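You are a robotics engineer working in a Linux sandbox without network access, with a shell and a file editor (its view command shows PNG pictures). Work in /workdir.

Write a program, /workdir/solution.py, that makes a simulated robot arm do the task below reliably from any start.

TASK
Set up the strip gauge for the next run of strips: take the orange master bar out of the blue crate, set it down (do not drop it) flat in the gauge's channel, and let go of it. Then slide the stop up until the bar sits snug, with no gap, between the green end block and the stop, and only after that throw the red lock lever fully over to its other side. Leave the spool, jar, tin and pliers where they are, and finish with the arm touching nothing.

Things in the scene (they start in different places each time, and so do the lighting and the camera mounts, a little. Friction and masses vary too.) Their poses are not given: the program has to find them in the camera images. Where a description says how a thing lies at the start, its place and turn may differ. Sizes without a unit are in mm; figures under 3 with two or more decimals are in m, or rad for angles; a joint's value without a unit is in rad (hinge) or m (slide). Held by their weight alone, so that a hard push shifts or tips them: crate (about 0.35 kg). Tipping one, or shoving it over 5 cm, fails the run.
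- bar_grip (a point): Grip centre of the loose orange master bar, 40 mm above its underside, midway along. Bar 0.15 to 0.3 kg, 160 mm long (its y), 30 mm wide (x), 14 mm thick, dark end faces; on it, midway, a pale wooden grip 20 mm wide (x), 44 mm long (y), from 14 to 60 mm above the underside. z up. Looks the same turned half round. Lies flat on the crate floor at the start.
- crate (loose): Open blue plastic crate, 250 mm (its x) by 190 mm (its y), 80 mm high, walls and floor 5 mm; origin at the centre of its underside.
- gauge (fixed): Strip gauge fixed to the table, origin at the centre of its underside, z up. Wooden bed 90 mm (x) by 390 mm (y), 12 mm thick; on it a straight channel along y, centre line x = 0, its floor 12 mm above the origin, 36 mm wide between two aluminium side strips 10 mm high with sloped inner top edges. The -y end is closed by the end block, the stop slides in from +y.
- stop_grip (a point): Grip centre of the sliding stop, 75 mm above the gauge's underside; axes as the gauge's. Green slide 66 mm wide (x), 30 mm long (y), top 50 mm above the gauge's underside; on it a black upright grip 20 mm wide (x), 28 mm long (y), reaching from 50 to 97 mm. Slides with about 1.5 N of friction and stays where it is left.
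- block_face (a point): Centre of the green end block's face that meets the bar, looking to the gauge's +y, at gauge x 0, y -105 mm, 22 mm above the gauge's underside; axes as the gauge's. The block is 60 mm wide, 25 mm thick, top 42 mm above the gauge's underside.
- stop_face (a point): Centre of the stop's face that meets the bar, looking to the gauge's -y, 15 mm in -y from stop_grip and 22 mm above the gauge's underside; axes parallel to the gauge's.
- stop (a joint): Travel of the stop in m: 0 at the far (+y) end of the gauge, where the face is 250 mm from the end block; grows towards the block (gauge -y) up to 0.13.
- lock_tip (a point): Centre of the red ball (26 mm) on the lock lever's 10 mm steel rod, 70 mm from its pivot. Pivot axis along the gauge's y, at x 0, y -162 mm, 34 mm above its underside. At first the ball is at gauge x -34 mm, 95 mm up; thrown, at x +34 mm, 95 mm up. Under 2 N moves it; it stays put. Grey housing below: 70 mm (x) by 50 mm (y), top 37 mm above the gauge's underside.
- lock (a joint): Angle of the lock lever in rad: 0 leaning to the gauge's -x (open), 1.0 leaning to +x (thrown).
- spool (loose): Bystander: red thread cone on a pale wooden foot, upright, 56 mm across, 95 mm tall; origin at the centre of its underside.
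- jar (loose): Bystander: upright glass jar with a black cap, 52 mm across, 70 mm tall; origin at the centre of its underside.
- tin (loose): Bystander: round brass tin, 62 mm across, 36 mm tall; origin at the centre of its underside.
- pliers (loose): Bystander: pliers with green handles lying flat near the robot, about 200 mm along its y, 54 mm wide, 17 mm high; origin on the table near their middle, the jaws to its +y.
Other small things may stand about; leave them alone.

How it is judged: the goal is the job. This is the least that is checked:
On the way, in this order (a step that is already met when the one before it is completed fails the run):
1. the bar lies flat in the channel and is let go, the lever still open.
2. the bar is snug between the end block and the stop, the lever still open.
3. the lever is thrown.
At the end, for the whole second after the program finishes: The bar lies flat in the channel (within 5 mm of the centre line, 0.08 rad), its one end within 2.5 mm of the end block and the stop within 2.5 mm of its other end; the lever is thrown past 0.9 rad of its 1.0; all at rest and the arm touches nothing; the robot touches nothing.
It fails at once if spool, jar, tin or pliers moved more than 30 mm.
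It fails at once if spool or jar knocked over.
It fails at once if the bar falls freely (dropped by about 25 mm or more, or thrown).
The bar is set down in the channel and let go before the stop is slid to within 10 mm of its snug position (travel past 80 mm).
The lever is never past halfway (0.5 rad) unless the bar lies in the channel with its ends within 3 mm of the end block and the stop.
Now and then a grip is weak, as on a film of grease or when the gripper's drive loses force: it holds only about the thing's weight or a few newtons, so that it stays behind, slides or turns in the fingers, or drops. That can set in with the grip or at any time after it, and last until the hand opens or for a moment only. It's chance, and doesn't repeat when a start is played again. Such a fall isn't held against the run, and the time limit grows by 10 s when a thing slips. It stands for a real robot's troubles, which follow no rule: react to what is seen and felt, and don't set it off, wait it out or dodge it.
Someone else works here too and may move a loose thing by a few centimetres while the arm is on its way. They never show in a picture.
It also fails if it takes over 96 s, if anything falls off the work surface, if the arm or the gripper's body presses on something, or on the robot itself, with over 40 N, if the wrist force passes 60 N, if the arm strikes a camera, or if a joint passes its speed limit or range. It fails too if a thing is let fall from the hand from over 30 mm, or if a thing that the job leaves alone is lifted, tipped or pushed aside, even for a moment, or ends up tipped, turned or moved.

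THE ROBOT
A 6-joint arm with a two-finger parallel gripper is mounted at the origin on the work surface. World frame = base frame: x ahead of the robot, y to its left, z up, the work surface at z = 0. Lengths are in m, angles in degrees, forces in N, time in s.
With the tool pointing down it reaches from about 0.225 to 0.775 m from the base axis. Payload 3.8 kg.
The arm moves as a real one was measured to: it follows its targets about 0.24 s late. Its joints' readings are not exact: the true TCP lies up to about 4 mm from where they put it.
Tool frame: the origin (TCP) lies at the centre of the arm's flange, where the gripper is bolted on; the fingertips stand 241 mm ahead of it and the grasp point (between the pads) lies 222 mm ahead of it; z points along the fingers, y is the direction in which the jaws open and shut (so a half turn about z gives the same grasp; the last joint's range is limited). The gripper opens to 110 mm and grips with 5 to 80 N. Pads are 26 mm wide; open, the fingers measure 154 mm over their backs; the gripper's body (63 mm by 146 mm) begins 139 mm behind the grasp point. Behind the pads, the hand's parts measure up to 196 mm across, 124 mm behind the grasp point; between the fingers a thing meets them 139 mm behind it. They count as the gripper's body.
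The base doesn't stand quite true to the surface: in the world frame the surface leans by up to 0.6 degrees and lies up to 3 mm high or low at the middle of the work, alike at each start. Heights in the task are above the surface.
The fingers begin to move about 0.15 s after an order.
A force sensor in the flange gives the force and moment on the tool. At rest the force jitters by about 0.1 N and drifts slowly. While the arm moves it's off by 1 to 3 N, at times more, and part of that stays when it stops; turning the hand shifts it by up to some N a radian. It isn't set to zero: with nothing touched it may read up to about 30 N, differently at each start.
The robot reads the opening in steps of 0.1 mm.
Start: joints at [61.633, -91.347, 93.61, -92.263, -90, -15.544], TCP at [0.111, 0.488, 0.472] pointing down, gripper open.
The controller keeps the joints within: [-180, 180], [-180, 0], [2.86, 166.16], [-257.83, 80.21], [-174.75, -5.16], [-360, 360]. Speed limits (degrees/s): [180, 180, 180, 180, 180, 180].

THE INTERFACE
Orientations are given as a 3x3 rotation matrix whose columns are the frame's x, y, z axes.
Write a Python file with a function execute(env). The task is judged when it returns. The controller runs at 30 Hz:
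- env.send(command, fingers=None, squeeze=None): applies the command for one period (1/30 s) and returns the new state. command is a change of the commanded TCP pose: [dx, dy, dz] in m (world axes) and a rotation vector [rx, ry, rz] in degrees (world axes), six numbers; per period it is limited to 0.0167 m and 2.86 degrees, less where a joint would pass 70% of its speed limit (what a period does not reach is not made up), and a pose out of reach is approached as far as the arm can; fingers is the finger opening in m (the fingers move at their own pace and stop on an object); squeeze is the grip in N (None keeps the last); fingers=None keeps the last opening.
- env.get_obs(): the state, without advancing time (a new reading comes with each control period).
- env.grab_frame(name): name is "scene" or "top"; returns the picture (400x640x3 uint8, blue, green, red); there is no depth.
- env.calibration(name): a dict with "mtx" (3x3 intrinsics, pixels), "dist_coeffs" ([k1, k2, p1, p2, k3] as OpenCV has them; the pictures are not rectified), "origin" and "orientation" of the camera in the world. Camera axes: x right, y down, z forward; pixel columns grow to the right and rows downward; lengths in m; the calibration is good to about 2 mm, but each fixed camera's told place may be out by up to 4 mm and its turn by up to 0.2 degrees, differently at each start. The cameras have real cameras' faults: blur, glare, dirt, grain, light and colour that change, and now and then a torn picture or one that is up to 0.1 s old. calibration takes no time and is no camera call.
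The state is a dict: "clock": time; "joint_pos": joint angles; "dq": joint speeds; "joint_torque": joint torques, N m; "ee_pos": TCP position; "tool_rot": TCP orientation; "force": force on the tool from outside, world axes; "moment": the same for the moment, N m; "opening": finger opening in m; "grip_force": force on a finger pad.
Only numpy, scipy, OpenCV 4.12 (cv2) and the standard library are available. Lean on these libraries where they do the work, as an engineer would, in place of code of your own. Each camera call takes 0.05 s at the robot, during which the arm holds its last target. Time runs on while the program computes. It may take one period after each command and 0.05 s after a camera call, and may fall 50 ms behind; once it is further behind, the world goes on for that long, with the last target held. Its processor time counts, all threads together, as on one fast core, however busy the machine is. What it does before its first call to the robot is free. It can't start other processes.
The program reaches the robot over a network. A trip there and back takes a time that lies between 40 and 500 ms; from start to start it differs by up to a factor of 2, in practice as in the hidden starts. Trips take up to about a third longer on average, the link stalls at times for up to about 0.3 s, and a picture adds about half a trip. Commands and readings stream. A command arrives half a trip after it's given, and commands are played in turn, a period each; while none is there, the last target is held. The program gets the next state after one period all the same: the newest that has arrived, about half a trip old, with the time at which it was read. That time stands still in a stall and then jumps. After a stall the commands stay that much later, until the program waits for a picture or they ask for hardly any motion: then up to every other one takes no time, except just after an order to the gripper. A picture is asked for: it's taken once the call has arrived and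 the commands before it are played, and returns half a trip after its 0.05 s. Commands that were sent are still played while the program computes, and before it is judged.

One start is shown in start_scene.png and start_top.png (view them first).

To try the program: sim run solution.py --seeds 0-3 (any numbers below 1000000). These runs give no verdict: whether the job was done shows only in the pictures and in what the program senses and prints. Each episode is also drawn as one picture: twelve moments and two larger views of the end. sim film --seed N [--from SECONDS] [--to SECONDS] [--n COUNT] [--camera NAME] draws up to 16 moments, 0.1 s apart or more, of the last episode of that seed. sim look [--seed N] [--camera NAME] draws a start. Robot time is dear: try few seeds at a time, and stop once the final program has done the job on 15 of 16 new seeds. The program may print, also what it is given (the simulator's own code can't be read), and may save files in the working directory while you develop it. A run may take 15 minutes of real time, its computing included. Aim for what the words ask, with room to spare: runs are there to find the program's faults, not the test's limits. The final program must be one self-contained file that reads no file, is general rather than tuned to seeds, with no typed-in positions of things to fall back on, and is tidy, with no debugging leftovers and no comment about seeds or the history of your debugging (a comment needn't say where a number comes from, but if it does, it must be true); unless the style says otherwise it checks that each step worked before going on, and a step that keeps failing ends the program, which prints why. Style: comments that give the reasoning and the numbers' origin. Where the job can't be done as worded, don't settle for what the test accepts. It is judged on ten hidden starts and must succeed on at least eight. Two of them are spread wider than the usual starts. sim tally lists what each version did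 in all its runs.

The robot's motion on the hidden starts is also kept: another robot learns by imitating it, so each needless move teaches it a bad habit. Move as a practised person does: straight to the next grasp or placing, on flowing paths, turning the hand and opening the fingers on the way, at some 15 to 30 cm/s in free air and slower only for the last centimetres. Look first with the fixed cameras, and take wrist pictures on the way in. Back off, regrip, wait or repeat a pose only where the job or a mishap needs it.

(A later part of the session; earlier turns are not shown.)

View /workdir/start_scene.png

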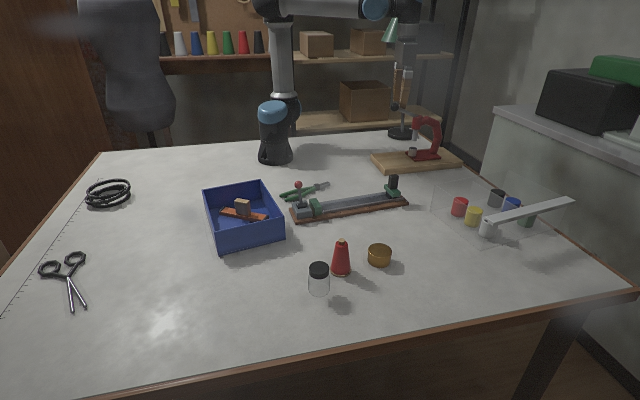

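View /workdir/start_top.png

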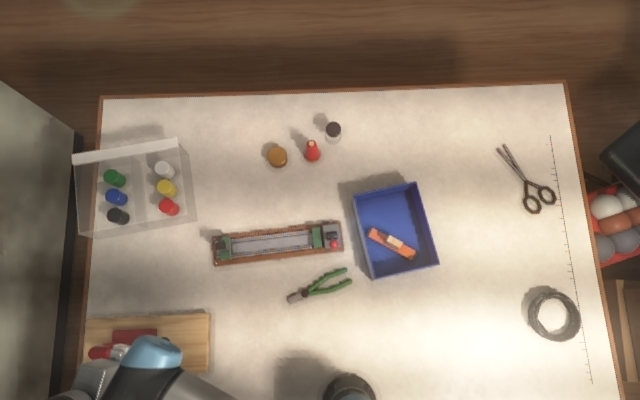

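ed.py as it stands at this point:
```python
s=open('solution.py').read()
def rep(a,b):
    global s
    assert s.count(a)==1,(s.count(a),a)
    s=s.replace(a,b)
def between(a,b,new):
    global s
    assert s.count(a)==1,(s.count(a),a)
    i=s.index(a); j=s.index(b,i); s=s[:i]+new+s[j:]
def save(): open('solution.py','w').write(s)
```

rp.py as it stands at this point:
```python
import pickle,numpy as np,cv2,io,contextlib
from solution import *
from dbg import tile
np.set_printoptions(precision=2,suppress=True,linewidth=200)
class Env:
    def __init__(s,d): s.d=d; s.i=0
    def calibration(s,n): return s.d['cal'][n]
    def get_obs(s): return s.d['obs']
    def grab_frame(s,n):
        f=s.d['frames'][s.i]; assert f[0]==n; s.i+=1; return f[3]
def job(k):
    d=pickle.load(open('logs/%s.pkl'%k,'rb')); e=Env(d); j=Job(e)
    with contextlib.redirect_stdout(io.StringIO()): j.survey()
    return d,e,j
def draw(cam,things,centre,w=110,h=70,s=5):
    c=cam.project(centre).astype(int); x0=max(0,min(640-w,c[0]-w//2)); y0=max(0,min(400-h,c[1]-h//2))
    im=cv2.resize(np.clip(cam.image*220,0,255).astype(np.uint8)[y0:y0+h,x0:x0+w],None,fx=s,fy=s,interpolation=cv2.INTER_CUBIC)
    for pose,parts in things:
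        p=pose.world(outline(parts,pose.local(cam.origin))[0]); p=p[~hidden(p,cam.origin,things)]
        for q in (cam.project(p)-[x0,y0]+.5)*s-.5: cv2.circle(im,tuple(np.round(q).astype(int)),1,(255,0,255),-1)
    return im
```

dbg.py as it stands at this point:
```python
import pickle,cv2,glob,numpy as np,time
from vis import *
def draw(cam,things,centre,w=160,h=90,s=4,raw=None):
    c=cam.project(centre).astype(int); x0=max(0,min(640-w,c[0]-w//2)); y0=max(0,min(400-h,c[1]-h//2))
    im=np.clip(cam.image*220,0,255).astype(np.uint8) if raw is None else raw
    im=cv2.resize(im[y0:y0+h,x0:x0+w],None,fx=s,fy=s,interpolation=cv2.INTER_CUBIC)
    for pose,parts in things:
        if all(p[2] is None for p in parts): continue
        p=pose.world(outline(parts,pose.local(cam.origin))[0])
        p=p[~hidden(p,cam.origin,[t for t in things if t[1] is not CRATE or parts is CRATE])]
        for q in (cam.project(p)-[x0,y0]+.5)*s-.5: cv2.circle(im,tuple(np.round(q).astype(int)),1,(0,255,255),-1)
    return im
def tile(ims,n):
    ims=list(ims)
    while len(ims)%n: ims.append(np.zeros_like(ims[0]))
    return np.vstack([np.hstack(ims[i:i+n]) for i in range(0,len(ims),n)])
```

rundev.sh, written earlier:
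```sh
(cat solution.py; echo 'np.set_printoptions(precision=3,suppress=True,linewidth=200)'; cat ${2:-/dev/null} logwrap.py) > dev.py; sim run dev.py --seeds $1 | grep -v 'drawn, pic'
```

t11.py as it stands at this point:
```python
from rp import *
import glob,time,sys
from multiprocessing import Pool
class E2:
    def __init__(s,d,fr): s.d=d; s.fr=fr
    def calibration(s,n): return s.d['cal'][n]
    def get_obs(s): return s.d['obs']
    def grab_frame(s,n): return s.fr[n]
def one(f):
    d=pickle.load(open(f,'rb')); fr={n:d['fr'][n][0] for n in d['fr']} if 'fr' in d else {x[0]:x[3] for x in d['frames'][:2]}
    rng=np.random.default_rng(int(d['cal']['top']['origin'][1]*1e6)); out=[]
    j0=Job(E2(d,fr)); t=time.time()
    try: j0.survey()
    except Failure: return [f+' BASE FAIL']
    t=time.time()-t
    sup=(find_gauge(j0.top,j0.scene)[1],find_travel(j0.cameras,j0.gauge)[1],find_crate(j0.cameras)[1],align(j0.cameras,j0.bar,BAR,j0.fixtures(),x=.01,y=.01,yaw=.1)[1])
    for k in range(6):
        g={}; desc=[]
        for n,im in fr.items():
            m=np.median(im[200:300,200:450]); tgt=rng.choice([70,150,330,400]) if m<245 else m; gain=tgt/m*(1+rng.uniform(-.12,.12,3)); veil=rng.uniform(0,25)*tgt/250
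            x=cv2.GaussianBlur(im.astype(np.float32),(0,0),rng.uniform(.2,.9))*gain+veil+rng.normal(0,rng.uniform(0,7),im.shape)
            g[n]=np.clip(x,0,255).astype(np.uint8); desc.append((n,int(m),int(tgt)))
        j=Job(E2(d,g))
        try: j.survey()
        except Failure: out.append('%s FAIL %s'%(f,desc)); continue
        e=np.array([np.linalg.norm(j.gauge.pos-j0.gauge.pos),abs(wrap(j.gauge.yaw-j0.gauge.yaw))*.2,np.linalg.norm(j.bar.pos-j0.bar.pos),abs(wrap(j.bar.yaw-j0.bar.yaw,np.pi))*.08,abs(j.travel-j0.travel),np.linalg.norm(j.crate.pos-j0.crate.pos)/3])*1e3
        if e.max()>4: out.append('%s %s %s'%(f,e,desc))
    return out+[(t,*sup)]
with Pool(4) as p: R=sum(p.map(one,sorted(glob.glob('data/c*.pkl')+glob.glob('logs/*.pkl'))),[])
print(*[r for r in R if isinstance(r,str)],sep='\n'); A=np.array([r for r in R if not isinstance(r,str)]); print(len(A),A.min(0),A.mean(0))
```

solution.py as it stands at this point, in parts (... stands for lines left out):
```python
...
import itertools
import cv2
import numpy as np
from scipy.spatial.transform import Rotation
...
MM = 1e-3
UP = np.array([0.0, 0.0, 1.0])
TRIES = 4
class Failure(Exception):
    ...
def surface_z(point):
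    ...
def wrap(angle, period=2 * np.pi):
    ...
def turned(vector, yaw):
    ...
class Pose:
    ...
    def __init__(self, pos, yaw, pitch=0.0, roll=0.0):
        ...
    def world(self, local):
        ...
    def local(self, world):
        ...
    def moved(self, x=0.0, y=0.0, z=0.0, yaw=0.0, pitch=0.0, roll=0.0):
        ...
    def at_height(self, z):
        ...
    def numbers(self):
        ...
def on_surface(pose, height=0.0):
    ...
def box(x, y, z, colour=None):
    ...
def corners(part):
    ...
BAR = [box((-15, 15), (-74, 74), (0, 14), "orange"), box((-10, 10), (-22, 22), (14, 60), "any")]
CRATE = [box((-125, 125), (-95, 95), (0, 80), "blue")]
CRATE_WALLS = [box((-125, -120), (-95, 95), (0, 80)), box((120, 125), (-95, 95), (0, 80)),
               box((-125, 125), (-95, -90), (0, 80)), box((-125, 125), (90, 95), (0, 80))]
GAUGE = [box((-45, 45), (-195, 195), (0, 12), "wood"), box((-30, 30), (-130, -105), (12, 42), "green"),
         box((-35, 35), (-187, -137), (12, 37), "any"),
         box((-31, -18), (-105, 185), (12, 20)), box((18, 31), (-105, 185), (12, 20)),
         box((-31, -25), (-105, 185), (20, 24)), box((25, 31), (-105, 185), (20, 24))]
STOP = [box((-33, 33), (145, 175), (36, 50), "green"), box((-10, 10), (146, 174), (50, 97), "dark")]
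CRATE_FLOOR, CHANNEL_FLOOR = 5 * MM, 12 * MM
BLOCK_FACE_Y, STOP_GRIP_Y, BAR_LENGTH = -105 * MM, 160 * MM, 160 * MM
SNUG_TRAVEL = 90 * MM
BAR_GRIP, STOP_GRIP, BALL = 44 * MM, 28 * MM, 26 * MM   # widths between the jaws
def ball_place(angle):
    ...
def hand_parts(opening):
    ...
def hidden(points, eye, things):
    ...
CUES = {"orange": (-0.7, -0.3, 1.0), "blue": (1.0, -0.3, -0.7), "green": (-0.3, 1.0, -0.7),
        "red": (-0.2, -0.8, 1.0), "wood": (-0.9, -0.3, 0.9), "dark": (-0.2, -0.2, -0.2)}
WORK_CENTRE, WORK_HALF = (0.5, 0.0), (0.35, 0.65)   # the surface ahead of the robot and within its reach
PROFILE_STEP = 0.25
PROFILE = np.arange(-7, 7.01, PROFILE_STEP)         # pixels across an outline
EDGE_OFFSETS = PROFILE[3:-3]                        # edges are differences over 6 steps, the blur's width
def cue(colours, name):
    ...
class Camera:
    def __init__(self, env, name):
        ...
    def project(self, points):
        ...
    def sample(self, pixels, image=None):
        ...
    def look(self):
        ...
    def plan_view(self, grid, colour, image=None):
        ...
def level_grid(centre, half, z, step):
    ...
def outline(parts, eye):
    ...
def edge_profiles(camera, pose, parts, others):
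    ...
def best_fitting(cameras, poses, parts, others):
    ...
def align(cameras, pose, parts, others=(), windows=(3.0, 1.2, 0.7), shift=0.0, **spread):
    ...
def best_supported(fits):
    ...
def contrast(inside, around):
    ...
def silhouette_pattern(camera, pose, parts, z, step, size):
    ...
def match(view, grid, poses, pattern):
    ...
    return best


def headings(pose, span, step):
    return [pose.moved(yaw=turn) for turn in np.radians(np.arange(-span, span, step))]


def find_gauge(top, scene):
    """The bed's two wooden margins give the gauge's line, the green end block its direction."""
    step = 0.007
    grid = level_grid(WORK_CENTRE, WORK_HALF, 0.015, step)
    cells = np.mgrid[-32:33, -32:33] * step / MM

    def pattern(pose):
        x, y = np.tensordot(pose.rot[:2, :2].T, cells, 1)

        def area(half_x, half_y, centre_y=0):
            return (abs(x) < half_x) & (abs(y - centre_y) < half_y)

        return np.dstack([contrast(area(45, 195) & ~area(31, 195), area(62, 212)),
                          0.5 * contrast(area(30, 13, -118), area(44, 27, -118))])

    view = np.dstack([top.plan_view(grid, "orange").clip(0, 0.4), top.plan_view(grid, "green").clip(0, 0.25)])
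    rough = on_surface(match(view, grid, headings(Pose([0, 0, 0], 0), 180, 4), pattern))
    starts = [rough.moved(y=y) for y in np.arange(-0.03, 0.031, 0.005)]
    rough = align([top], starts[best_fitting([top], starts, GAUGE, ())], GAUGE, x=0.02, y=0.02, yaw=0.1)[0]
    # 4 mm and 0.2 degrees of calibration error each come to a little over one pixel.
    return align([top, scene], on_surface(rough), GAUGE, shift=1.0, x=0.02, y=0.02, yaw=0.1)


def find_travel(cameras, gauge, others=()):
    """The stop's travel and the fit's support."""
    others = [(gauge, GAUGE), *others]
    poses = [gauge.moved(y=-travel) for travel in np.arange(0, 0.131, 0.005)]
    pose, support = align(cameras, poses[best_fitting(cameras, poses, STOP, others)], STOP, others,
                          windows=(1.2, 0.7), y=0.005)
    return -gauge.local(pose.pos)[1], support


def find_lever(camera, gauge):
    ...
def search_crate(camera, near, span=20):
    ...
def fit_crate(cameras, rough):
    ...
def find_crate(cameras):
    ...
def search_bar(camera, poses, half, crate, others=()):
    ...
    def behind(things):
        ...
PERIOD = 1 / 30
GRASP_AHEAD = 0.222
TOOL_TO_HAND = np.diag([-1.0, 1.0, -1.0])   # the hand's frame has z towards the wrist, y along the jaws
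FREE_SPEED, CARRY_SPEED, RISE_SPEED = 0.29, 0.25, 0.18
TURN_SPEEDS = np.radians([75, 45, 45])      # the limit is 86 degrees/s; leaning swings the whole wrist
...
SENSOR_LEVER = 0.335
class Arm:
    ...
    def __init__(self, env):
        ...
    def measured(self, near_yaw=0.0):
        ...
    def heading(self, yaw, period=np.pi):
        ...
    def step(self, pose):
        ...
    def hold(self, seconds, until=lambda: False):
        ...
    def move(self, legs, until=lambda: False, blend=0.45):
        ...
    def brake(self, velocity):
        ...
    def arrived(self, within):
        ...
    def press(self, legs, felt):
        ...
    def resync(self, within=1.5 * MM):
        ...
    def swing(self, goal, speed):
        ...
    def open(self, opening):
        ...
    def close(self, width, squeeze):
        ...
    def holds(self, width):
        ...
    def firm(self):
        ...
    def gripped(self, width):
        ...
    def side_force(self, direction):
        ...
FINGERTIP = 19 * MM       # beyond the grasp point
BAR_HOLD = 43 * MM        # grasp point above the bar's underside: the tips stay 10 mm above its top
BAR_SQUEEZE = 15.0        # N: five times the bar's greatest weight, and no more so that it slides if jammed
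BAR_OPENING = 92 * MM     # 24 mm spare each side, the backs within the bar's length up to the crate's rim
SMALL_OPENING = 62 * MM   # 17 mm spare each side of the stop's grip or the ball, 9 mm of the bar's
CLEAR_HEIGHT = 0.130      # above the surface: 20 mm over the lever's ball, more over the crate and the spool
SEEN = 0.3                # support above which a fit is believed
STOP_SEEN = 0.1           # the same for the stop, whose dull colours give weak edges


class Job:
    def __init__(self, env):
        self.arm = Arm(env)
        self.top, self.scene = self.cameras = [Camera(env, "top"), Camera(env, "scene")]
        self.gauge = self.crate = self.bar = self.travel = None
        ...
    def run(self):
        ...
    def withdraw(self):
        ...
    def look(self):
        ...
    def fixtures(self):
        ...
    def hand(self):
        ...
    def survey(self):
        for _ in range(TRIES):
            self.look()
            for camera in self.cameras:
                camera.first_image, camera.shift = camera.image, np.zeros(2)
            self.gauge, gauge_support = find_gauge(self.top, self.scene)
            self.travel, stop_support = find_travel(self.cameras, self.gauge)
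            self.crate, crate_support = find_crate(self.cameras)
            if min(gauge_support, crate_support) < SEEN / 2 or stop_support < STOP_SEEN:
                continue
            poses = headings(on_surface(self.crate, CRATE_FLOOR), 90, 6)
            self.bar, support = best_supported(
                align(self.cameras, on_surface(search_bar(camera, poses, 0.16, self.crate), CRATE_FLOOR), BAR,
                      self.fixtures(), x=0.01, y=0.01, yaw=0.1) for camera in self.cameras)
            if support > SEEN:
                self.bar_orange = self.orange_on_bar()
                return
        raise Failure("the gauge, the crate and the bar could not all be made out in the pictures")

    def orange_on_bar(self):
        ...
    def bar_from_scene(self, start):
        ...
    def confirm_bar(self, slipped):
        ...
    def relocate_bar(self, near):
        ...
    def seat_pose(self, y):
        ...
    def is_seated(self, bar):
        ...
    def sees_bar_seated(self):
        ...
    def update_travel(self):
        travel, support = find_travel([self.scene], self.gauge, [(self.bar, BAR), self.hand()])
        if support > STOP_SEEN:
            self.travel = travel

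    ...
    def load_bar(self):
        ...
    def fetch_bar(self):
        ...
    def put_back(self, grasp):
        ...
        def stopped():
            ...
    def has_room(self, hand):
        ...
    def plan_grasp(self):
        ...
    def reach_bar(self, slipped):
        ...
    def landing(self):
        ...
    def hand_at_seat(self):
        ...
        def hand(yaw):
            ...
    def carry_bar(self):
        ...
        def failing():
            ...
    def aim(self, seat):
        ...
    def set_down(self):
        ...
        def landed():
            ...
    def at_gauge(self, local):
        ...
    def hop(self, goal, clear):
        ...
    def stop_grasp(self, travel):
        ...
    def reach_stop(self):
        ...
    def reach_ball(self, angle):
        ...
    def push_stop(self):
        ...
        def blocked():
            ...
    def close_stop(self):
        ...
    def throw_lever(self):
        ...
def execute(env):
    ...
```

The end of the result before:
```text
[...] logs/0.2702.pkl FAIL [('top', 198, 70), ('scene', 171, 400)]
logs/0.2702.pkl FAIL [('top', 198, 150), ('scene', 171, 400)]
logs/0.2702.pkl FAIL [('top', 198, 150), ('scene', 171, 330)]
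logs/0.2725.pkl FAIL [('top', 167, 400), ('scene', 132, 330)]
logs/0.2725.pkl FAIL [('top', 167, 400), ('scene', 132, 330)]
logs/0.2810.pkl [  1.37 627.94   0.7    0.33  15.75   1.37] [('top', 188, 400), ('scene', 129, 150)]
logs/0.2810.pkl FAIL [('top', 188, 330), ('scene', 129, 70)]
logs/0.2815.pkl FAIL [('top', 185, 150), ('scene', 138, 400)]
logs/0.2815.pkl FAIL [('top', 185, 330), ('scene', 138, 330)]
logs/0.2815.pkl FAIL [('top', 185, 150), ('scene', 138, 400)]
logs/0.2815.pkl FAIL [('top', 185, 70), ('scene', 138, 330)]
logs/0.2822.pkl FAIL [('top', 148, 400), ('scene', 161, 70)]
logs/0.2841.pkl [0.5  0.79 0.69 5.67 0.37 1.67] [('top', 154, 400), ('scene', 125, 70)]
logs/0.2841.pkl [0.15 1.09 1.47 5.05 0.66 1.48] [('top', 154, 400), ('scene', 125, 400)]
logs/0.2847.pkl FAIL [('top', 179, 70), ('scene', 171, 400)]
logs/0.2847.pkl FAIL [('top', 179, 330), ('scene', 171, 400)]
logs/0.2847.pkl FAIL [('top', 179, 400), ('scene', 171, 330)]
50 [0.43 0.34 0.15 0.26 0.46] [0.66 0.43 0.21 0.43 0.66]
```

```bash
cd /workdir; python3 - <<'E'
s=open('t11.py').read()
s=s.replace("out.append('%s FAIL %s'%(f,desc)); continue","""
            for c in j.cameras: c.shift=np.zeros(2)
            G=find_gauge(j.top,j.scene); T=find_travel(j.cameras,G[0]); C=find_crate(j.cameras)
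            out.append('%s FAIL %s g %.2f %.0f %.1f stop %.2f %.0f crate %.2f %.0f bar %s'%(f,desc,G[1],np.linalg.norm(G[0].pos-j0.gauge.pos)*1e3,wrap(G[0].yaw-j0.gauge.yaw),T[1],(T[0]-j0.travel)*1e3,C[1],np.linalg.norm(C[0].pos-j0.crate.pos)*1e3,j.bar and np.linalg.norm(j.bar.pos-j0.bar.pos).round(3))); continue""")
open('t11.py','w').write(s)
E
python3 t11.py
```

```text
data/c000.pkl [0.89 0.47 0.46 0.16 1.12 5.09] [('scene', 212, 400), ('top', 222, 400)]
logs/0.2496.pkl FAIL [('top', 181, 400), ('scene', 131, 330)] g 0.05 426 1.8 stop 0.03 21 crate 0.48 5 bar None
logs/0.2496.pkl FAIL [('top', 181, 330), ('scene', 131, 150)] g 0.05 424 1.8 stop 0.02 31 crate 0.42 5 bar None
logs/0.2496.pkl FAIL [('top', 181, 400), ('scene', 131, 330)] g 0.09 234 -3.1 stop 0.01 91 crate 0.29 5 bar None
logs/0.2558.pkl [  1.84 627.45   1.8    1.42  12.13   1.18] [('top', 166, 330), ('scene', 137, 400)]
logs/0.2558.pkl FAIL [('top', 166, 400), ('scene', 137, 330)] g 0.41 2 3.1 stop 0.08 12 crate 0.39 8 bar None
logs/0.2587.pkl FAIL [('top', 168, 70), ('scene', 184, 400)] g 0.28 1 -0.0 stop 0.09 4 crate 0.17 6 bar None
logs/0.2603.pkl FAIL [('top', 145, 400), ('scene', 170, 400)] g 0.49 1 3.1 stop 0.09 17 crate 0.31 5 bar None
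logs/0.2603.pkl FAIL [('top', 145, 400), ('scene', 170, 400)] g 0.53 2 3.1 stop 0.09 17 crate 0.31 10 bar None
logs/0.2616.pkl FAIL [('top', 215, 150), ('scene', 116, 400)] g 0.28 1 -0.0 stop 0.07 2 crate 0.32 1 bar None
logs/0.2619.pkl FAIL [('top', 202, 70), ('scene', 131, 400)] g 0.30 2 -0.0 stop 0.10 -1 crate 0.16 8 bar None
logs/0.2620.pkl [0.4  0.77 1.49 6.53 0.52 1.23] [('top', 160, 400), ('scene', 120, 70)]
logs/0.2680.pkl FAIL [('top', 255, 255), ('scene', 122, 330)] g 0.54 1 -0.0 stop 0.15 -0 crate 0.12 4 bar None
logs/0.2680.pkl FAIL [('top', 255, 255), ('scene', 122, 400)] g 0.54 1 -0.0 stop 0.16 -0 crate 0.10 4 bar None
logs/0.2680.pkl FAIL [('top', 255, 255), ('scene', 122, 400)] g 0.47 1 -0.0 stop 0.12 0 crate 0.12 3 bar None
logs/0.2702.pkl FAIL [('top', 198, 70), ('scene', 171, 400)] g 0.37 1 0.0 stop 0.06 4 crate 0.26 2 bar None
logs/0.2702.pkl FAIL [('top', 198, 150), ('scene', 171, 400)] g 0.36 0 -0.0 stop 0.06 -5 crate 0.29 3 bar None
logs/0.2702.pkl FAIL [('top', 198, 150), ('scene', 171, 330)] g 0.37 0 -0.0 stop 0.08 1 crate 0.30 2 bar None
logs/0.2725.pkl FAIL [('top', 167, 400), ('scene', 132, 330)] g 0.39 1 3.1 stop 0.10 44 crate 0.35 2 bar None
logs/0.2725.pkl FAIL [('top', 167, 400), ('scene', 132, 330)] g 0.44 1 3.1 stop 0.08 37 crate 0.34 3 bar None
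logs/0.2810.pkl [  1.37 627.94   0.7    0.33  15.75   1.37] [('top', 188, 400), ('scene', 129, 150)]
logs/0.2810.pkl FAIL [('top', 188, 330), ('scene', 129, 70)] g 0.39 1 -3.1 stop 0.09 16 crate 0.41 3 bar None
logs/0.2815.pkl FAIL [('top', 185, 150), ('scene', 138, 400)] g 0.31 0 -0.0 stop 0.05 -1 crate 0.35 1 bar None
logs/0.2815.pkl FAIL [('top', 185, 330), ('scene', 138, 330)] g 0.45 1 -0.0 stop 0.09 -0 crate 0.40 3 bar None
logs/0.2815.pkl FAIL [('top', 185, 150), ('scene', 138, 400)] g 0.33 1 -0.0 stop 0.06 -1 crate 0.38 1 bar None
logs/0.2815.pkl FAIL [('top', 185, 70), ('scene', 138, 330)] g 0.30 0 -0.0 stop 0.09 -1 crate 0.38 1 bar None
logs/0.2822.pkl FAIL [('top', 148, 400), ('scene', 161, 70)] g 0.44 1 3.1 stop 0.09 14 crate 0.49 4 bar None
logs/0.2841.pkl [0.5  0.79 0.69 5.67 0.37 1.67] [('top', 154, 400), ('scene', 125, 70)]
logs/0.2841.pkl [0.15 1.09 1.47 5.05 0.66 1.48] [('top', 154, 400), ('scene', 125, 400)]
logs/0.2847.pkl FAIL [('top', 179, 70), ('scene', 171, 400)] g 0.30 1 -0.0 stop 0.06 1 crate 0.24 3 bar None
logs/0.2847.pkl FAIL [('top', 179, 330), ('scene', 171, 400)] g 0.48 1 -0.0 stop 0.06 1 crate 0.39 2 bar None
logs/0.2847.pkl FAIL [('top', 179, 400), ('scene', 171, 330)] g 0.42 1 0.0 stop 0.06 2 crate 0.33 6 bar None
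50 [0.43 0.34 0.15 0.26 0.46] [0.66 0.43 0.21 0.43 0.66]
```

```bash
cd /workdir; python3 - <<'E'
from ed import *
between('def find_gauge','def find_travel','''def find_gauge(camera, cameras):
    """The bed's two wooden margins and the green end block place the gauge roughly in one camera's
    picture; its outlines in all of them then tell which way round it lies, and where exactly."""
    step = 0.007
    grid = level_grid(WORK_CENTRE, WORK_HALF, 0.015, step)
    cells = np.mgrid[-32:33, -32:33] * step / MM

    def pattern(pose):
        x, y = np.tensordot(pose.rot[:2, :2].T, cells, 1)

        def area(half_x, half_y, centre_y=0):
            return (abs(x) < half_x) & (abs(y - centre_y) < half_y)

        return np.dstack([contrast(area(45, 195) & ~area(31, 195), area(62, 212)),
                          0.5 * contrast(area(30, 13, -118), area(44, 27, -118))])

    view = np.dstack([camera.plan_view(grid, "orange").clip(0, 0.4), camera.plan_view(grid, "green").clip(0, 0.25)])
    pose = on_surface(match(view, grid, headings(Pose([0, 0, 0], 0), 180, 4), pattern))
    for shifts in ([(0, y) for y in np.arange(-0.04, 0.041, 0.005)], [(x, 0) for x in np.arange(-0.08, 0.081, 0.01)]):
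        starts = [pose.moved(*shift) for shift in shifts]
        pose = align([camera], starts[best_fitting([camera], starts, GAUGE, ())], GAUGE, x=0.02, y=0.02, yaw=0.1)[0]
    ways = [pose, pose.moved(yaw=np.pi)]
    pose = ways[best_fitting(cameras, ways, GAUGE + OPEN_BALL, ())]
    for each in cameras:
        each.shift = np.zeros(2)
    # 4 mm and 0.2 degrees of calibration error each come to a little over one pixel.
    return align(cameras, on_surface(pose), GAUGE, shift=1.0, x=0.02, y=0.02, yaw=0.1)


''')
rep('''STOP = [''','''OPEN_BALL = [box((-45, -23), (-173, -151), (84, 106), "red")]   # a cube of about the ball's outline
STOP = [''')
rep('''                camera.first_image, camera.shift = camera.image, np.zeros(2)
            self.gauge, gauge_support = find_gauge(self.top, self.scene)
''','''                camera.first_image = camera.image
            self.gauge, gauge_support = find_gauge(self.top, self.cameras)
            if gauge_support < 0.2:
                self.gauge, gauge_support = find_gauge(self.scene, self.cameras)
''')
rep('''            if min(gauge_support, crate_support) < SEEN / 2 or stop_support < STOP_SEEN:''','''            # Overexposure weakens a right fit to about these values; wrong ones were lower still.
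            if gauge_support < 0.2 or crate_support < 0.09 or stop_support < 0.045:''')
rep("STOP_SEEN = 0.1           # the same for the stop, whose dull colours give weak edges\n","")
rep("        if support > STOP_SEEN:\n","        if support > SEEN / 3:   # the stop's dull colours give weak edges\n")
save()
E
sed -i 's/find_gauge(j0.top,j0.scene)/find_gauge(j0.top,j0.cameras)/; s/find_gauge(j.top,j.scene)/find_gauge(j.top,j.cameras)/' t11.py; python3 t11.py; cat > t12.py <<'E'
from rp import *
import glob
for f in sorted(glob.glob('logs/*.pkl'))[:16]:
    d,e,j=job(f[5:-4]); g,s=find_gauge(j.scene,j.cameras); print('%.1f %.2f %.2f'%(np.linalg.norm(g.pos-j.gauge.pos)*1e3,wrap(g.yaw-j.gauge.yaw),s),end=' | ')
E
python3 t12.py
```

```text
data/c000.pkl [0.89 0.47 0.46 0.16 1.12 5.09] [('scene', 212, 400), ('top', 222, 400)]
logs/0.2620.pkl [0.4  0.77 1.49 6.53 0.52 1.23] [('top', 160, 400), ('scene', 120, 70)]
logs/0.2702.pkl [0.27 0.24 1.15 0.21 4.55 0.86] [('top', 198, 150), ('scene', 171, 400)]
logs/0.2725.pkl [ 0.97  0.24  2.58 10.99  0.08  0.47] [('top', 167, 400), ('scene', 132, 330)]
logs/0.2725.pkl [1.06 0.76 0.89 4.55 0.74 1.13] [('top', 167, 400), ('scene', 132, 330)]
logs/0.2841.pkl [0.5  0.79 0.69 5.67 0.37 1.67] [('top', 154, 400), ('scene', 125, 70)]
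logs/0.2841.pkl [0.15 1.09 1.47 5.06 0.66 1.48] [('top', 154, 400), ('scene', 125, 400)]
50 [0.55 0.33 0.15 0.26 0.45] [0.76 0.43 0.21 0.43 0.66]
0.0 -0.00 0.40 | 0.0 0.00 0.38 | 0.1 -0.00 0.41 | 0.0 0.00 0.46 | 0.0 0.00 0.50 | 0.0 -0.00 0.42 | 0.1 0.00 0.49 | 0.1 0.00 0.44 | 0.1 -0.00 0.49 | 0.1 0.00 0.49 | 0.0 -0.00 0.46 | 0.0 0.00 0.38 | 0.1 0.00 0.44 | 0.0 -0.00 0.45 | 0.0 0.00 0.45 | 0.0 -0.00 0.33 |
```

```bash
cd /workdir; awk 'length>120{print FILENAME": "FNR": "length}' solution.py; (sim run solution.py --seeds 2000-2007; sim run solution.py --seeds 2008-2015) | grep -v 'drawn\|printed'; python3 - <<'E'
import glob,cv2,numpy as np
from dbg import tile
V=[]
for s in range(2000,2016):
    im=cv2.imread(glob.glob('pics/film_*_%d.png'%s)[0]); c=cv2.resize(im[830:1010,800:1080],None,fx=1.7,fy=1.7,interpolation=cv2.INTER_CUBIC); cv2.putText(c,str(s),(5,20),0,.7,(0,255,255),2); V.append(c)
cv2.imwrite('a.png',tile(V,4))
E
sim tally | tail -4
```

View /workdir/a.png

```text
seed 2000: ran (25.33 s, 0.41 s of it while the program computed)
  peaks (forces smoothed over 0.04 s; joint_speed as a share of its limit): {'wrist_N': 17.47, 'joint_speed': 0.34}
    Done: the bar is snug in the gauge and the lever is thrown.
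seed 2001: ran (28.58 s, 0.45 s of it while the program computed)
  peaks (forces smoothed over 0.04 s; joint_speed as a share of its limit): {'wrist_N': 29.39, 'joint_speed': 0.35}
    The bar is not yet snug.
    Done: the bar is snug in the gauge and the lever is thrown.
seed 2002: ran (25.97 s, 0.7 s of it while the program computed)
  peaks (forces smoothed over 0.04 s; joint_speed as a share of its limit): {'wrist_N': 19.12, 'joint_speed': 0.44}
    Done: the bar is snug in the gauge and the lever is thrown.
seed 2003: ran (26.95 s, 0.41 s of it while the program computed)
  peaks (forces smoothed over 0.04 s; joint_speed as a share of its limit): {'wrist_N': 20.38, 'joint_speed': 0.38}
    Done: the bar is snug in the gauge and the lever is thrown.
seed 2004: ran (24.97 s, 0.42 s of it while the program computed)
  peaks (forces smoothed over 0.04 s; joint_speed as a share of its limit): {'wrist_N': 19.13, 'joint_speed': 0.45}
    Done: the bar is snug in the gauge and the lever is thrown.
seed 2005: ran (31.99 s, 0.46 s of it while the program computed)
  peaks (forces smoothed over 0.04 s; joint_speed as a share of its limit): {'wrist_N': 10.39, 'joint_speed': 0.31}
    The grip on the bar did not hold.
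    The grip on the bar did not hold.
    Done: the bar is snug in the gauge and the lever is thrown.
seed 2006: ran (23.64 s, 0.47 s of it while the program computed)
  peaks (forces smoothed over 0.04 s; joint_speed as a share of its limit): {'wrist_N': 20.16, 'joint_speed': 0.27}
    Done: the bar is snug in the gauge and the lever is thrown.
seed 2007: ran (25.07 s, 0.48 s of it while the program computed)
  peaks (forces smoothed over 0.04 s; joint_speed as a share of its limit): {'wrist_N': 20.03, 'joint_speed': 0.37}
    Done: the bar is snug in the gauge and the lever is thrown.
8 run
seed 2008: ran (23.14 s, 0.47 s of it while the program computed)
  peaks (forces smoothed over 0.04 s; joint_speed as a share of its limit): {'wrist_N': 20.42, 'joint_speed': 0.3}
    Done: the bar is snug in the gauge and the lever is thrown.
seed 2009: ran (23.25 s, 0.42 s of it while the program computed)
  peaks (forces smoothed over 0.04 s; joint_speed as a share of its limit): {'wrist_N': 10.19, 'joint_speed': 0.28}
    Done: the bar is snug in the gauge and the lever is thrown.
seed 2010: ran (24.71 s, 0.4 s of it while the program computed)
  peaks (forces smoothed over 0.04 s; joint_speed as a share of its limit): {'wrist_N': 21.03, 'joint_speed': 0.28}
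    Done: the bar is snug in the gauge and the lever is thrown.
seed 2011: ran (25.17 s, 0.41 s of it while the program computed)
  peaks (forces smoothed over 0.04 s; joint_speed as a share of its limit): {'wrist_N': 20.3, 'joint_speed': 0.3}
    Done: the bar is snug in the gauge and the lever is thrown.
seed 2012: ran (23.84 s, 0.43 s of it while the program computed)
  peaks (forces smoothed over 0.04 s; joint_speed as a share of its limit): {'wrist_N': 20.06, 'joint_speed': 0.42}
    Done: the bar is snug in the gauge and the lever is thrown.
seed 2013: ran (23.42 s, 0.49 s of it while the program computed)
  peaks (forces smoothed over 0.04 s; joint_speed as a share of its limit): {'wrist_N': 20.09, 'joint_speed': 0.34}
    Done: the bar is snug in the gauge and the lever is thrown.
seed 2014: ran (23.56 s, 0.41 s of it while the program computed)
  peaks (forces smoothed over 0.04 s; joint_speed as a share of its limit): {'wrist_N': 20.23, 'joint_speed': 0.43}
    Done: the bar is snug in the gauge and the lever is thrown.
seed 2015: ran (23.21 s, 0.53 s of it while the program computed)
  peaks (forces smoothed over 0.04 s; joint_speed as a share of its limit): {'wrist_N': 20.33, 'joint_speed': 0.31}
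    Done: the bar is snug in the gauge and the lever is thrown.
8 run
version 12, dev.py: 3 runs, on seeds 41-43; peak wrist force 34 N, highest fall 0 mm, largest shift of a thing to be left alone 0 mm
version 13, solution.py: 16 runs, on seeds 1000-1015; peak wrist force 27 N, highest fall 0 mm, largest shift of a thing to be left alone 4 mm
version 14, dev.py: 2 runs, on seeds 1001,1015; peak wrist force 21 N, highest fall 0 mm, largest shift of a thing to be left alone 0 mm
version 15, solution.py as it stands: 16 runs, on seeds 2000-2015; peak wrist force 29 N, highest fall 0 mm, largest shift of a thing to be left alone 0 mm
```

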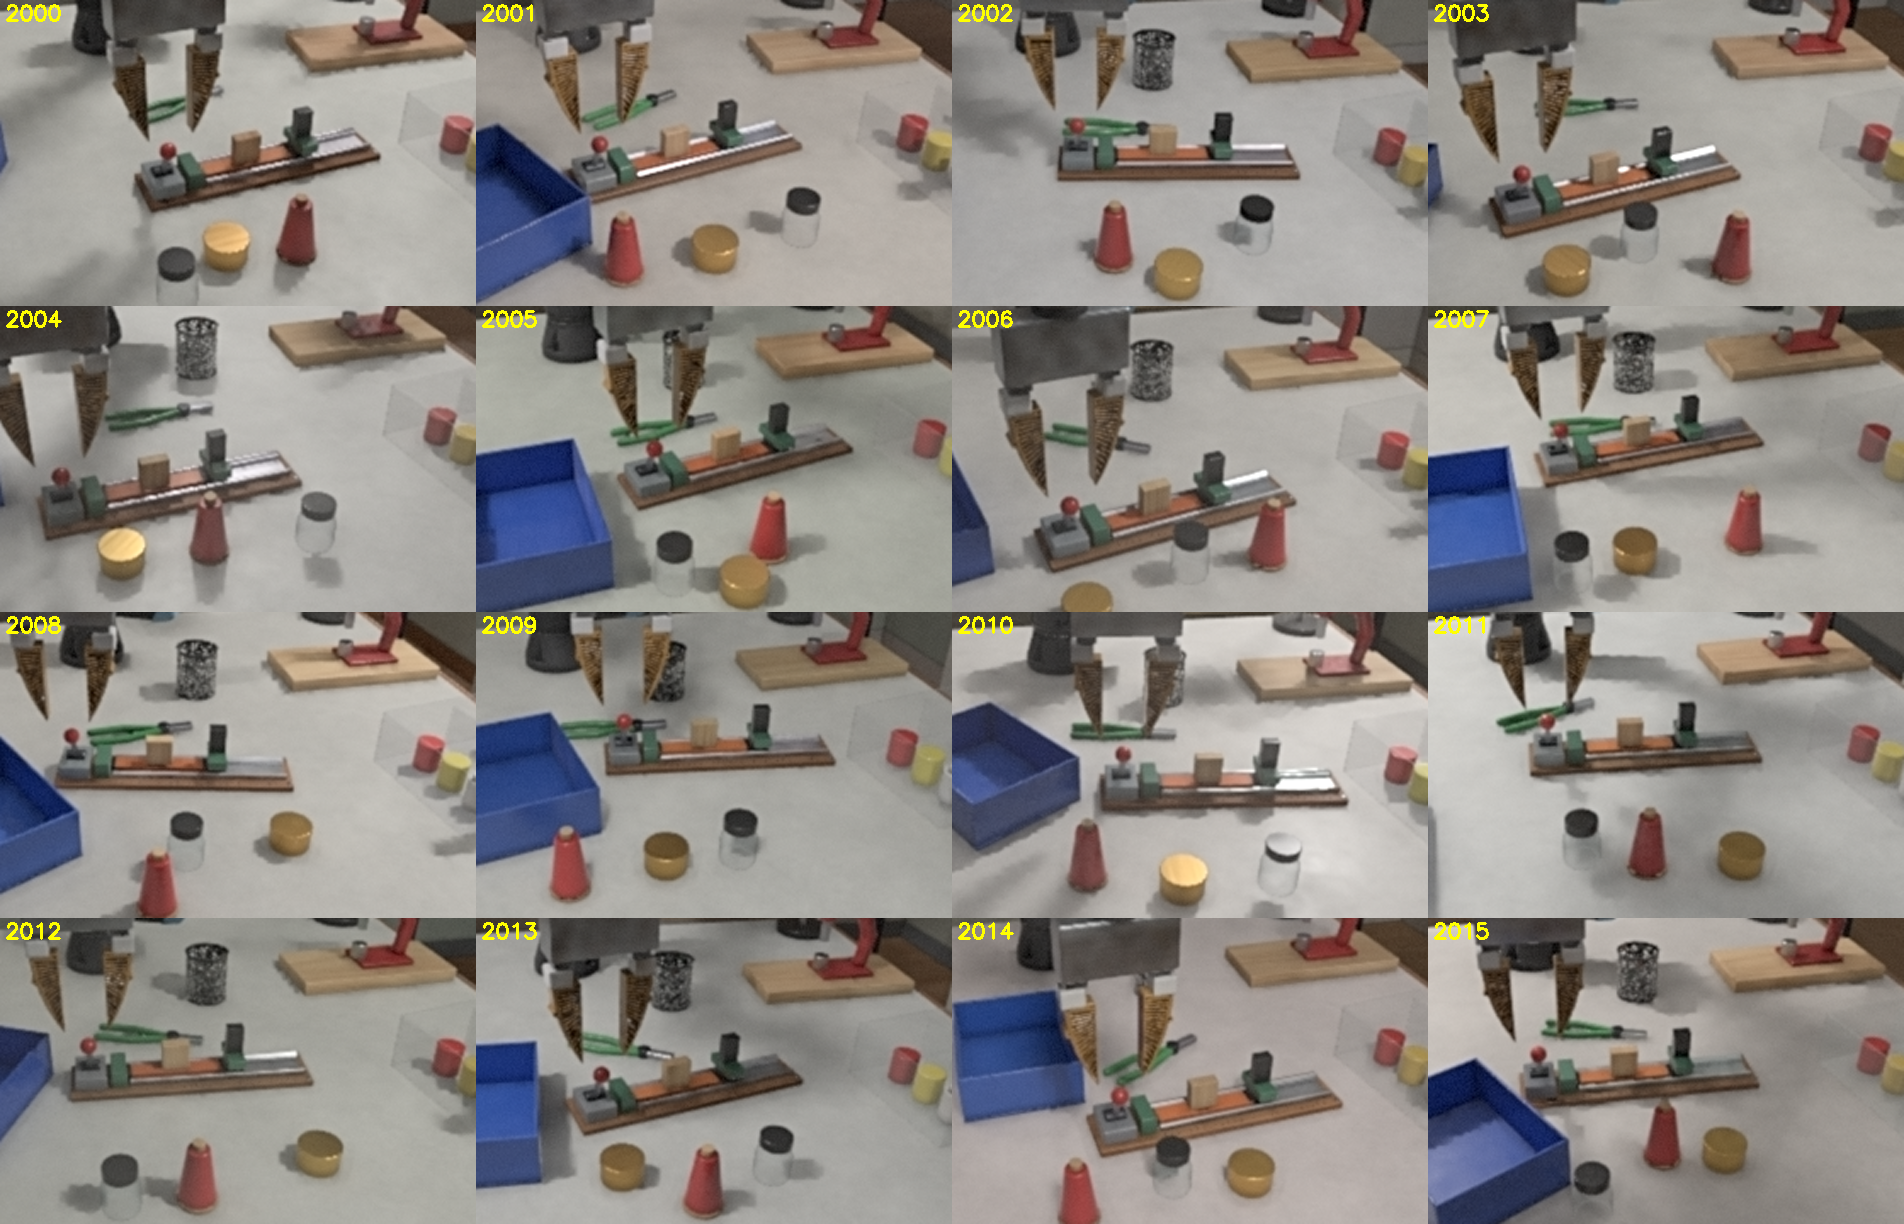

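```bash
cd /workdir; sim tally; sim film --seed 2001 --from 12 --to 22 --n 16; python3 - <<'E'
import glob,cv2,numpy as np
from dbg import tile
V=[]
for s in range(1000,1016):
    im=cv2.imread(sorted(glob.glob('pics/film_*_%d.png'%s))[0]); a=im[0:225,0:300]; b=im[450:675,900:1200]
    a,b=[cv2.cvtColor(x,cv2.COLOR_BGR2GRAY) for x in(a,b)]
    c=cv2.resize(np.dstack([a,a,b])[80:190,50:240],None,fx=2.5,fy=2.5,interpolation=cv2.INTER_CUBIC); cv2.putText(c,str(s),(5,20),0,.7,(0,255,255),2); V.append(c)
cv2.imwrite('a.png',tile(V,4))
E
```

View /workdir/a.png

```text
versions 1-3: 13 runs
version 4, dev.py: 2 runs, on seeds 2-3; peak wrist force 46 N, highest fall 0 mm, largest shift of a thing to be left alone 17 mm
version 5, dev.py: 4 runs, on seeds 6-9; peak wrist force 21 N, highest fall 0 mm, largest shift of a thing to be left alone 0 mm
version 6, dev.py: 8 runs, on seeds 12-19; peak wrist force 21 N, highest fall 0 mm, largest shift of a thing to be left alone 3 mm
version 7, dev.py: 6 runs, on seeds 20-25; peak wrist force 62 N, highest fall 61 mm, largest shift of a thing to be left alone 5 mm
version 8, dev.py: 6 runs, on seeds 26-31; peak wrist force 41 N, highest fall 0 mm, largest shift of a thing to be left alone 4 mm
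version 9, dev.py: 5 runs, on seeds 32-36; peak wrist force 21 N, highest fall 1 mm, largest shift of a thing to be left alone 0 mm
version 10, dev.py: 6 runs, on seeds 22-23,37-40; peak wrist force 63 N, highest fall 67 mm, largest shift of a thing to be left alone 55 mm
version 11, dev.py: 5 runs, on seeds 20,22-23,37,39; peak wrist force 21 N, highest fall 75 mm, largest shift of a thing to be left alone 4 mm
version 12, dev.py: 3 runs, on seeds 41-43; peak wrist force 34 N, highest fall 0 mm, largest shift of a thing to be left alone 0 mm
version 13, solution.py: 16 runs, on seeds 1000-1015; peak wrist force 27 N, highest fall 0 mm, largest shift of a thing to be left alone 4 mm
version 14, dev.py: 2 runs, on seeds 1001,1015; peak wrist force 21 N, highest fall 0 mm, largest shift of a thing to be left alone 0 mm
version 15, solution.py as it stands: 16 runs, on seeds 2000-2015; peak wrist force 29 N, highest fall 0 mm, largest shift of a thing to be left alone 0 mm
picture: /workdir/pics/part_4_2001.png
```

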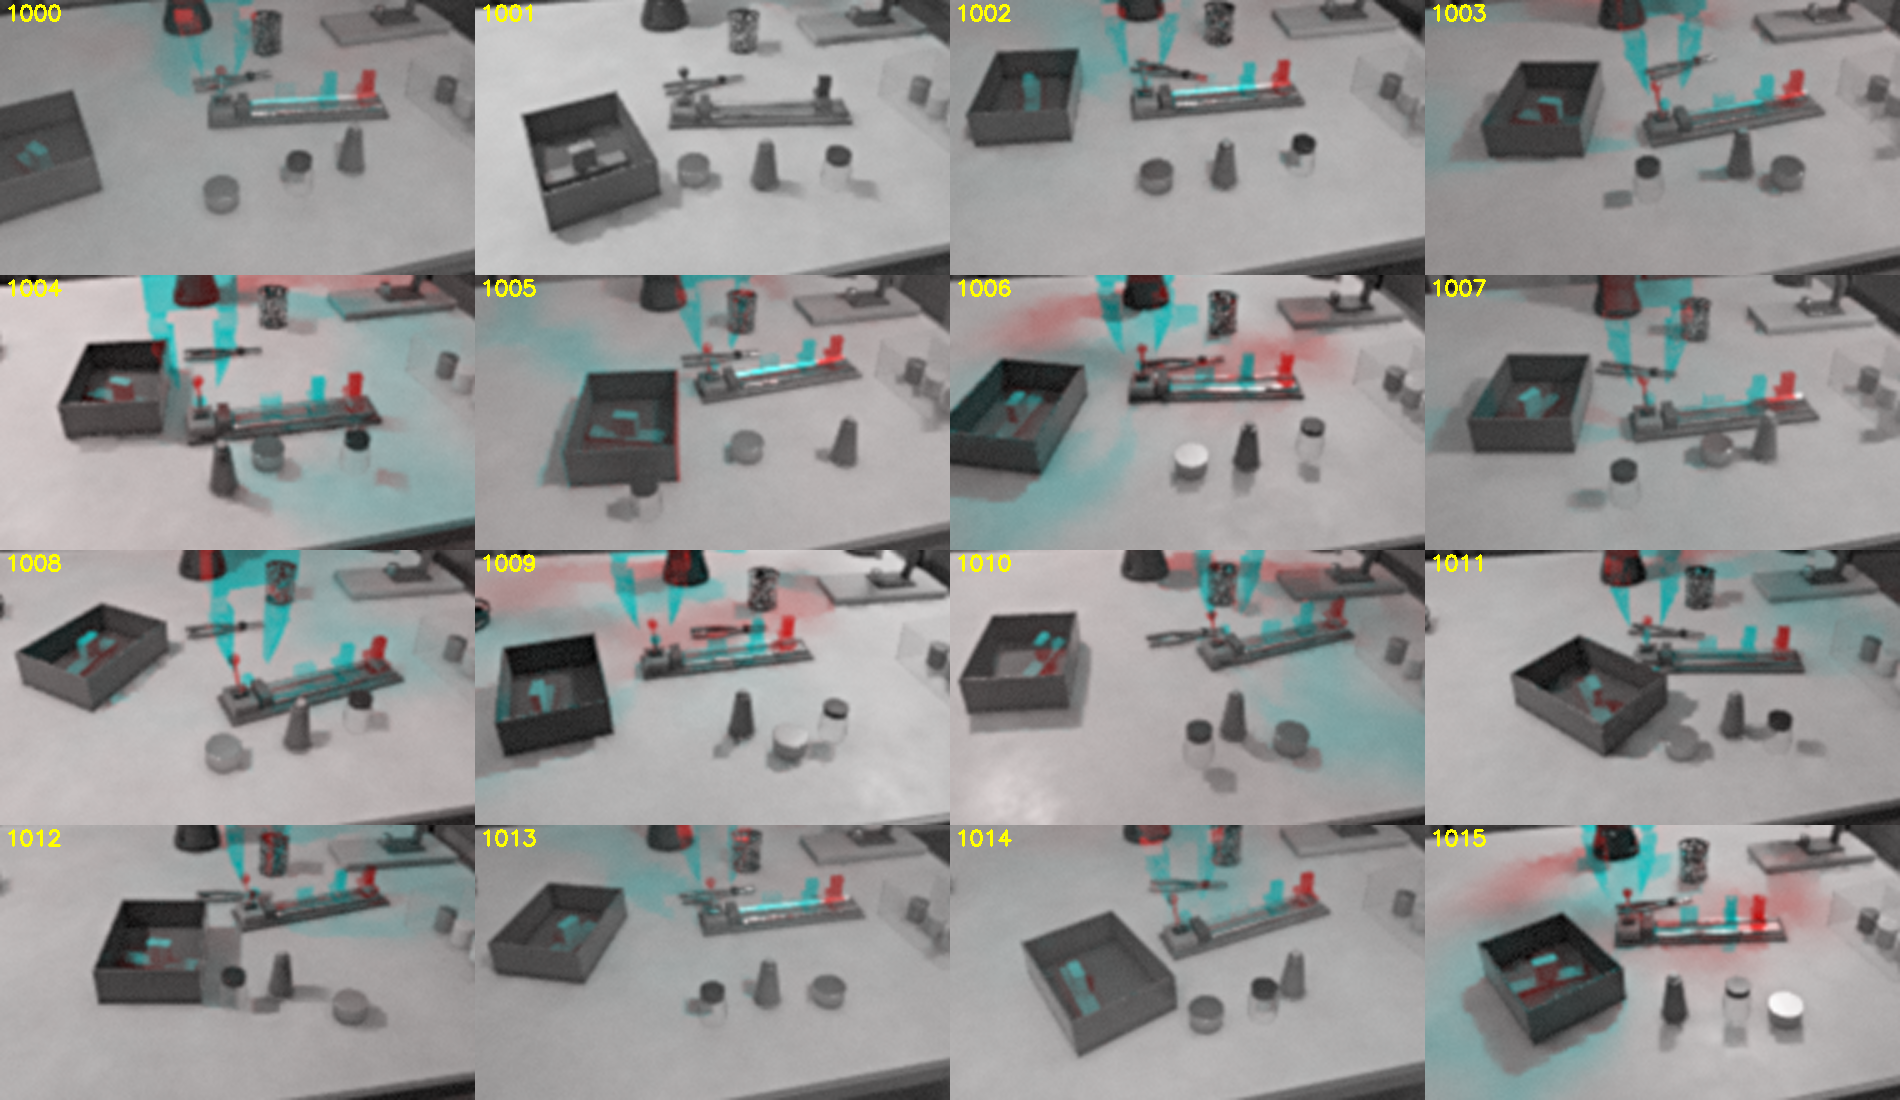

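View /workdir/pics/part_4_2001.png

```bash
cd /workdir; grep -nE "DBG|seed|open\(.*['\"]|^import|^from" solution.py; mkdir -p dev && mv cap.py dbg.py dev.py ed.py exp*.py inj_*.py logwrap.py pl.py rp.py rundev.sh t*.py vis.py z.py a.png b.png c.png p.png m_*.png f1015.png data logs dev/; ls; sim tally | tail -1
```

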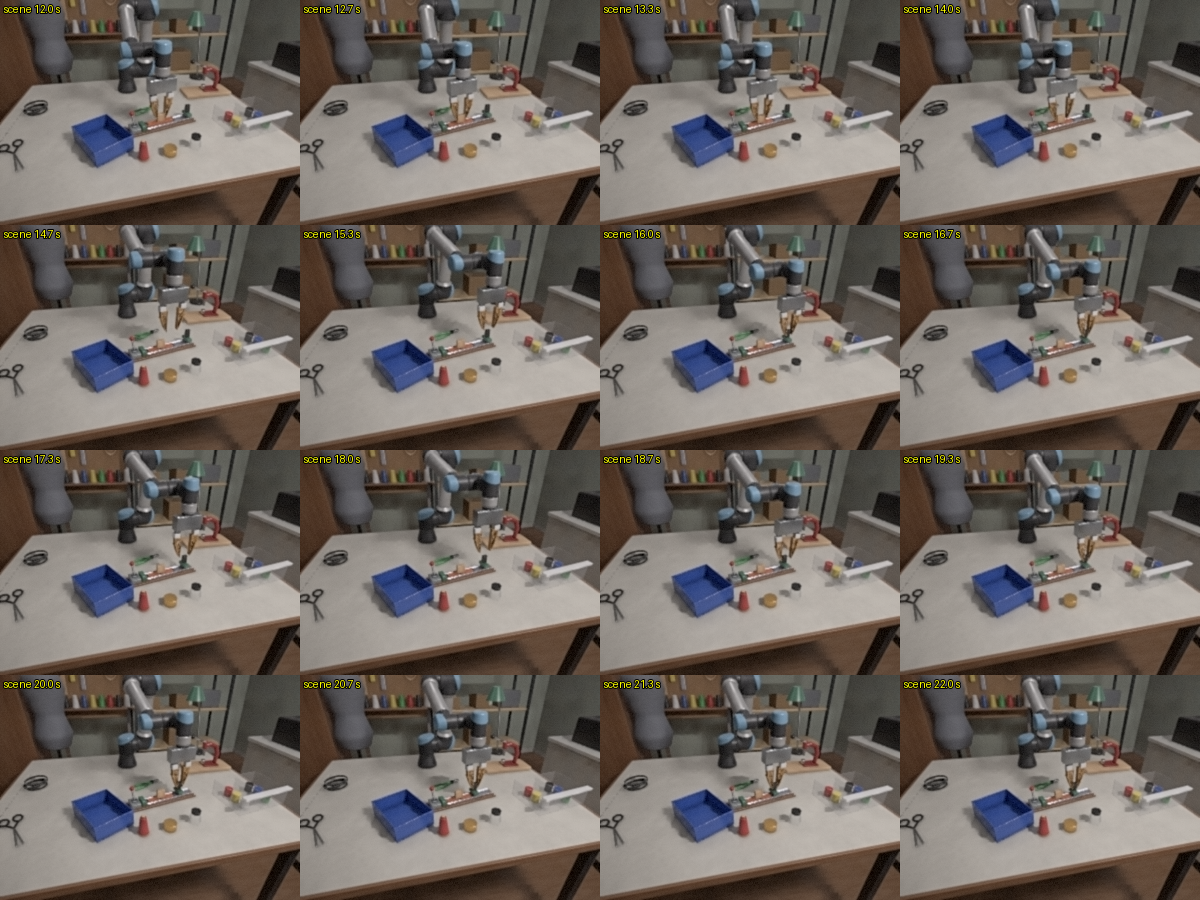

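```text
9:import itertools
11:import cv2
12:import numpy as np
13:from scipy.spatial.transform import Rotation
965:                arm.open(max(SMALL_OPENING, arm.state["opening"] + 0.01))
dev
pics
solution.py
start_scene.png
start_top.png
version 15, solution.py as it stands: 16 runs, on seeds 2000-2015; peak wrist force 29 N, highest fall 0 mm, largest shift of a thing to be left alone 0 mm
```

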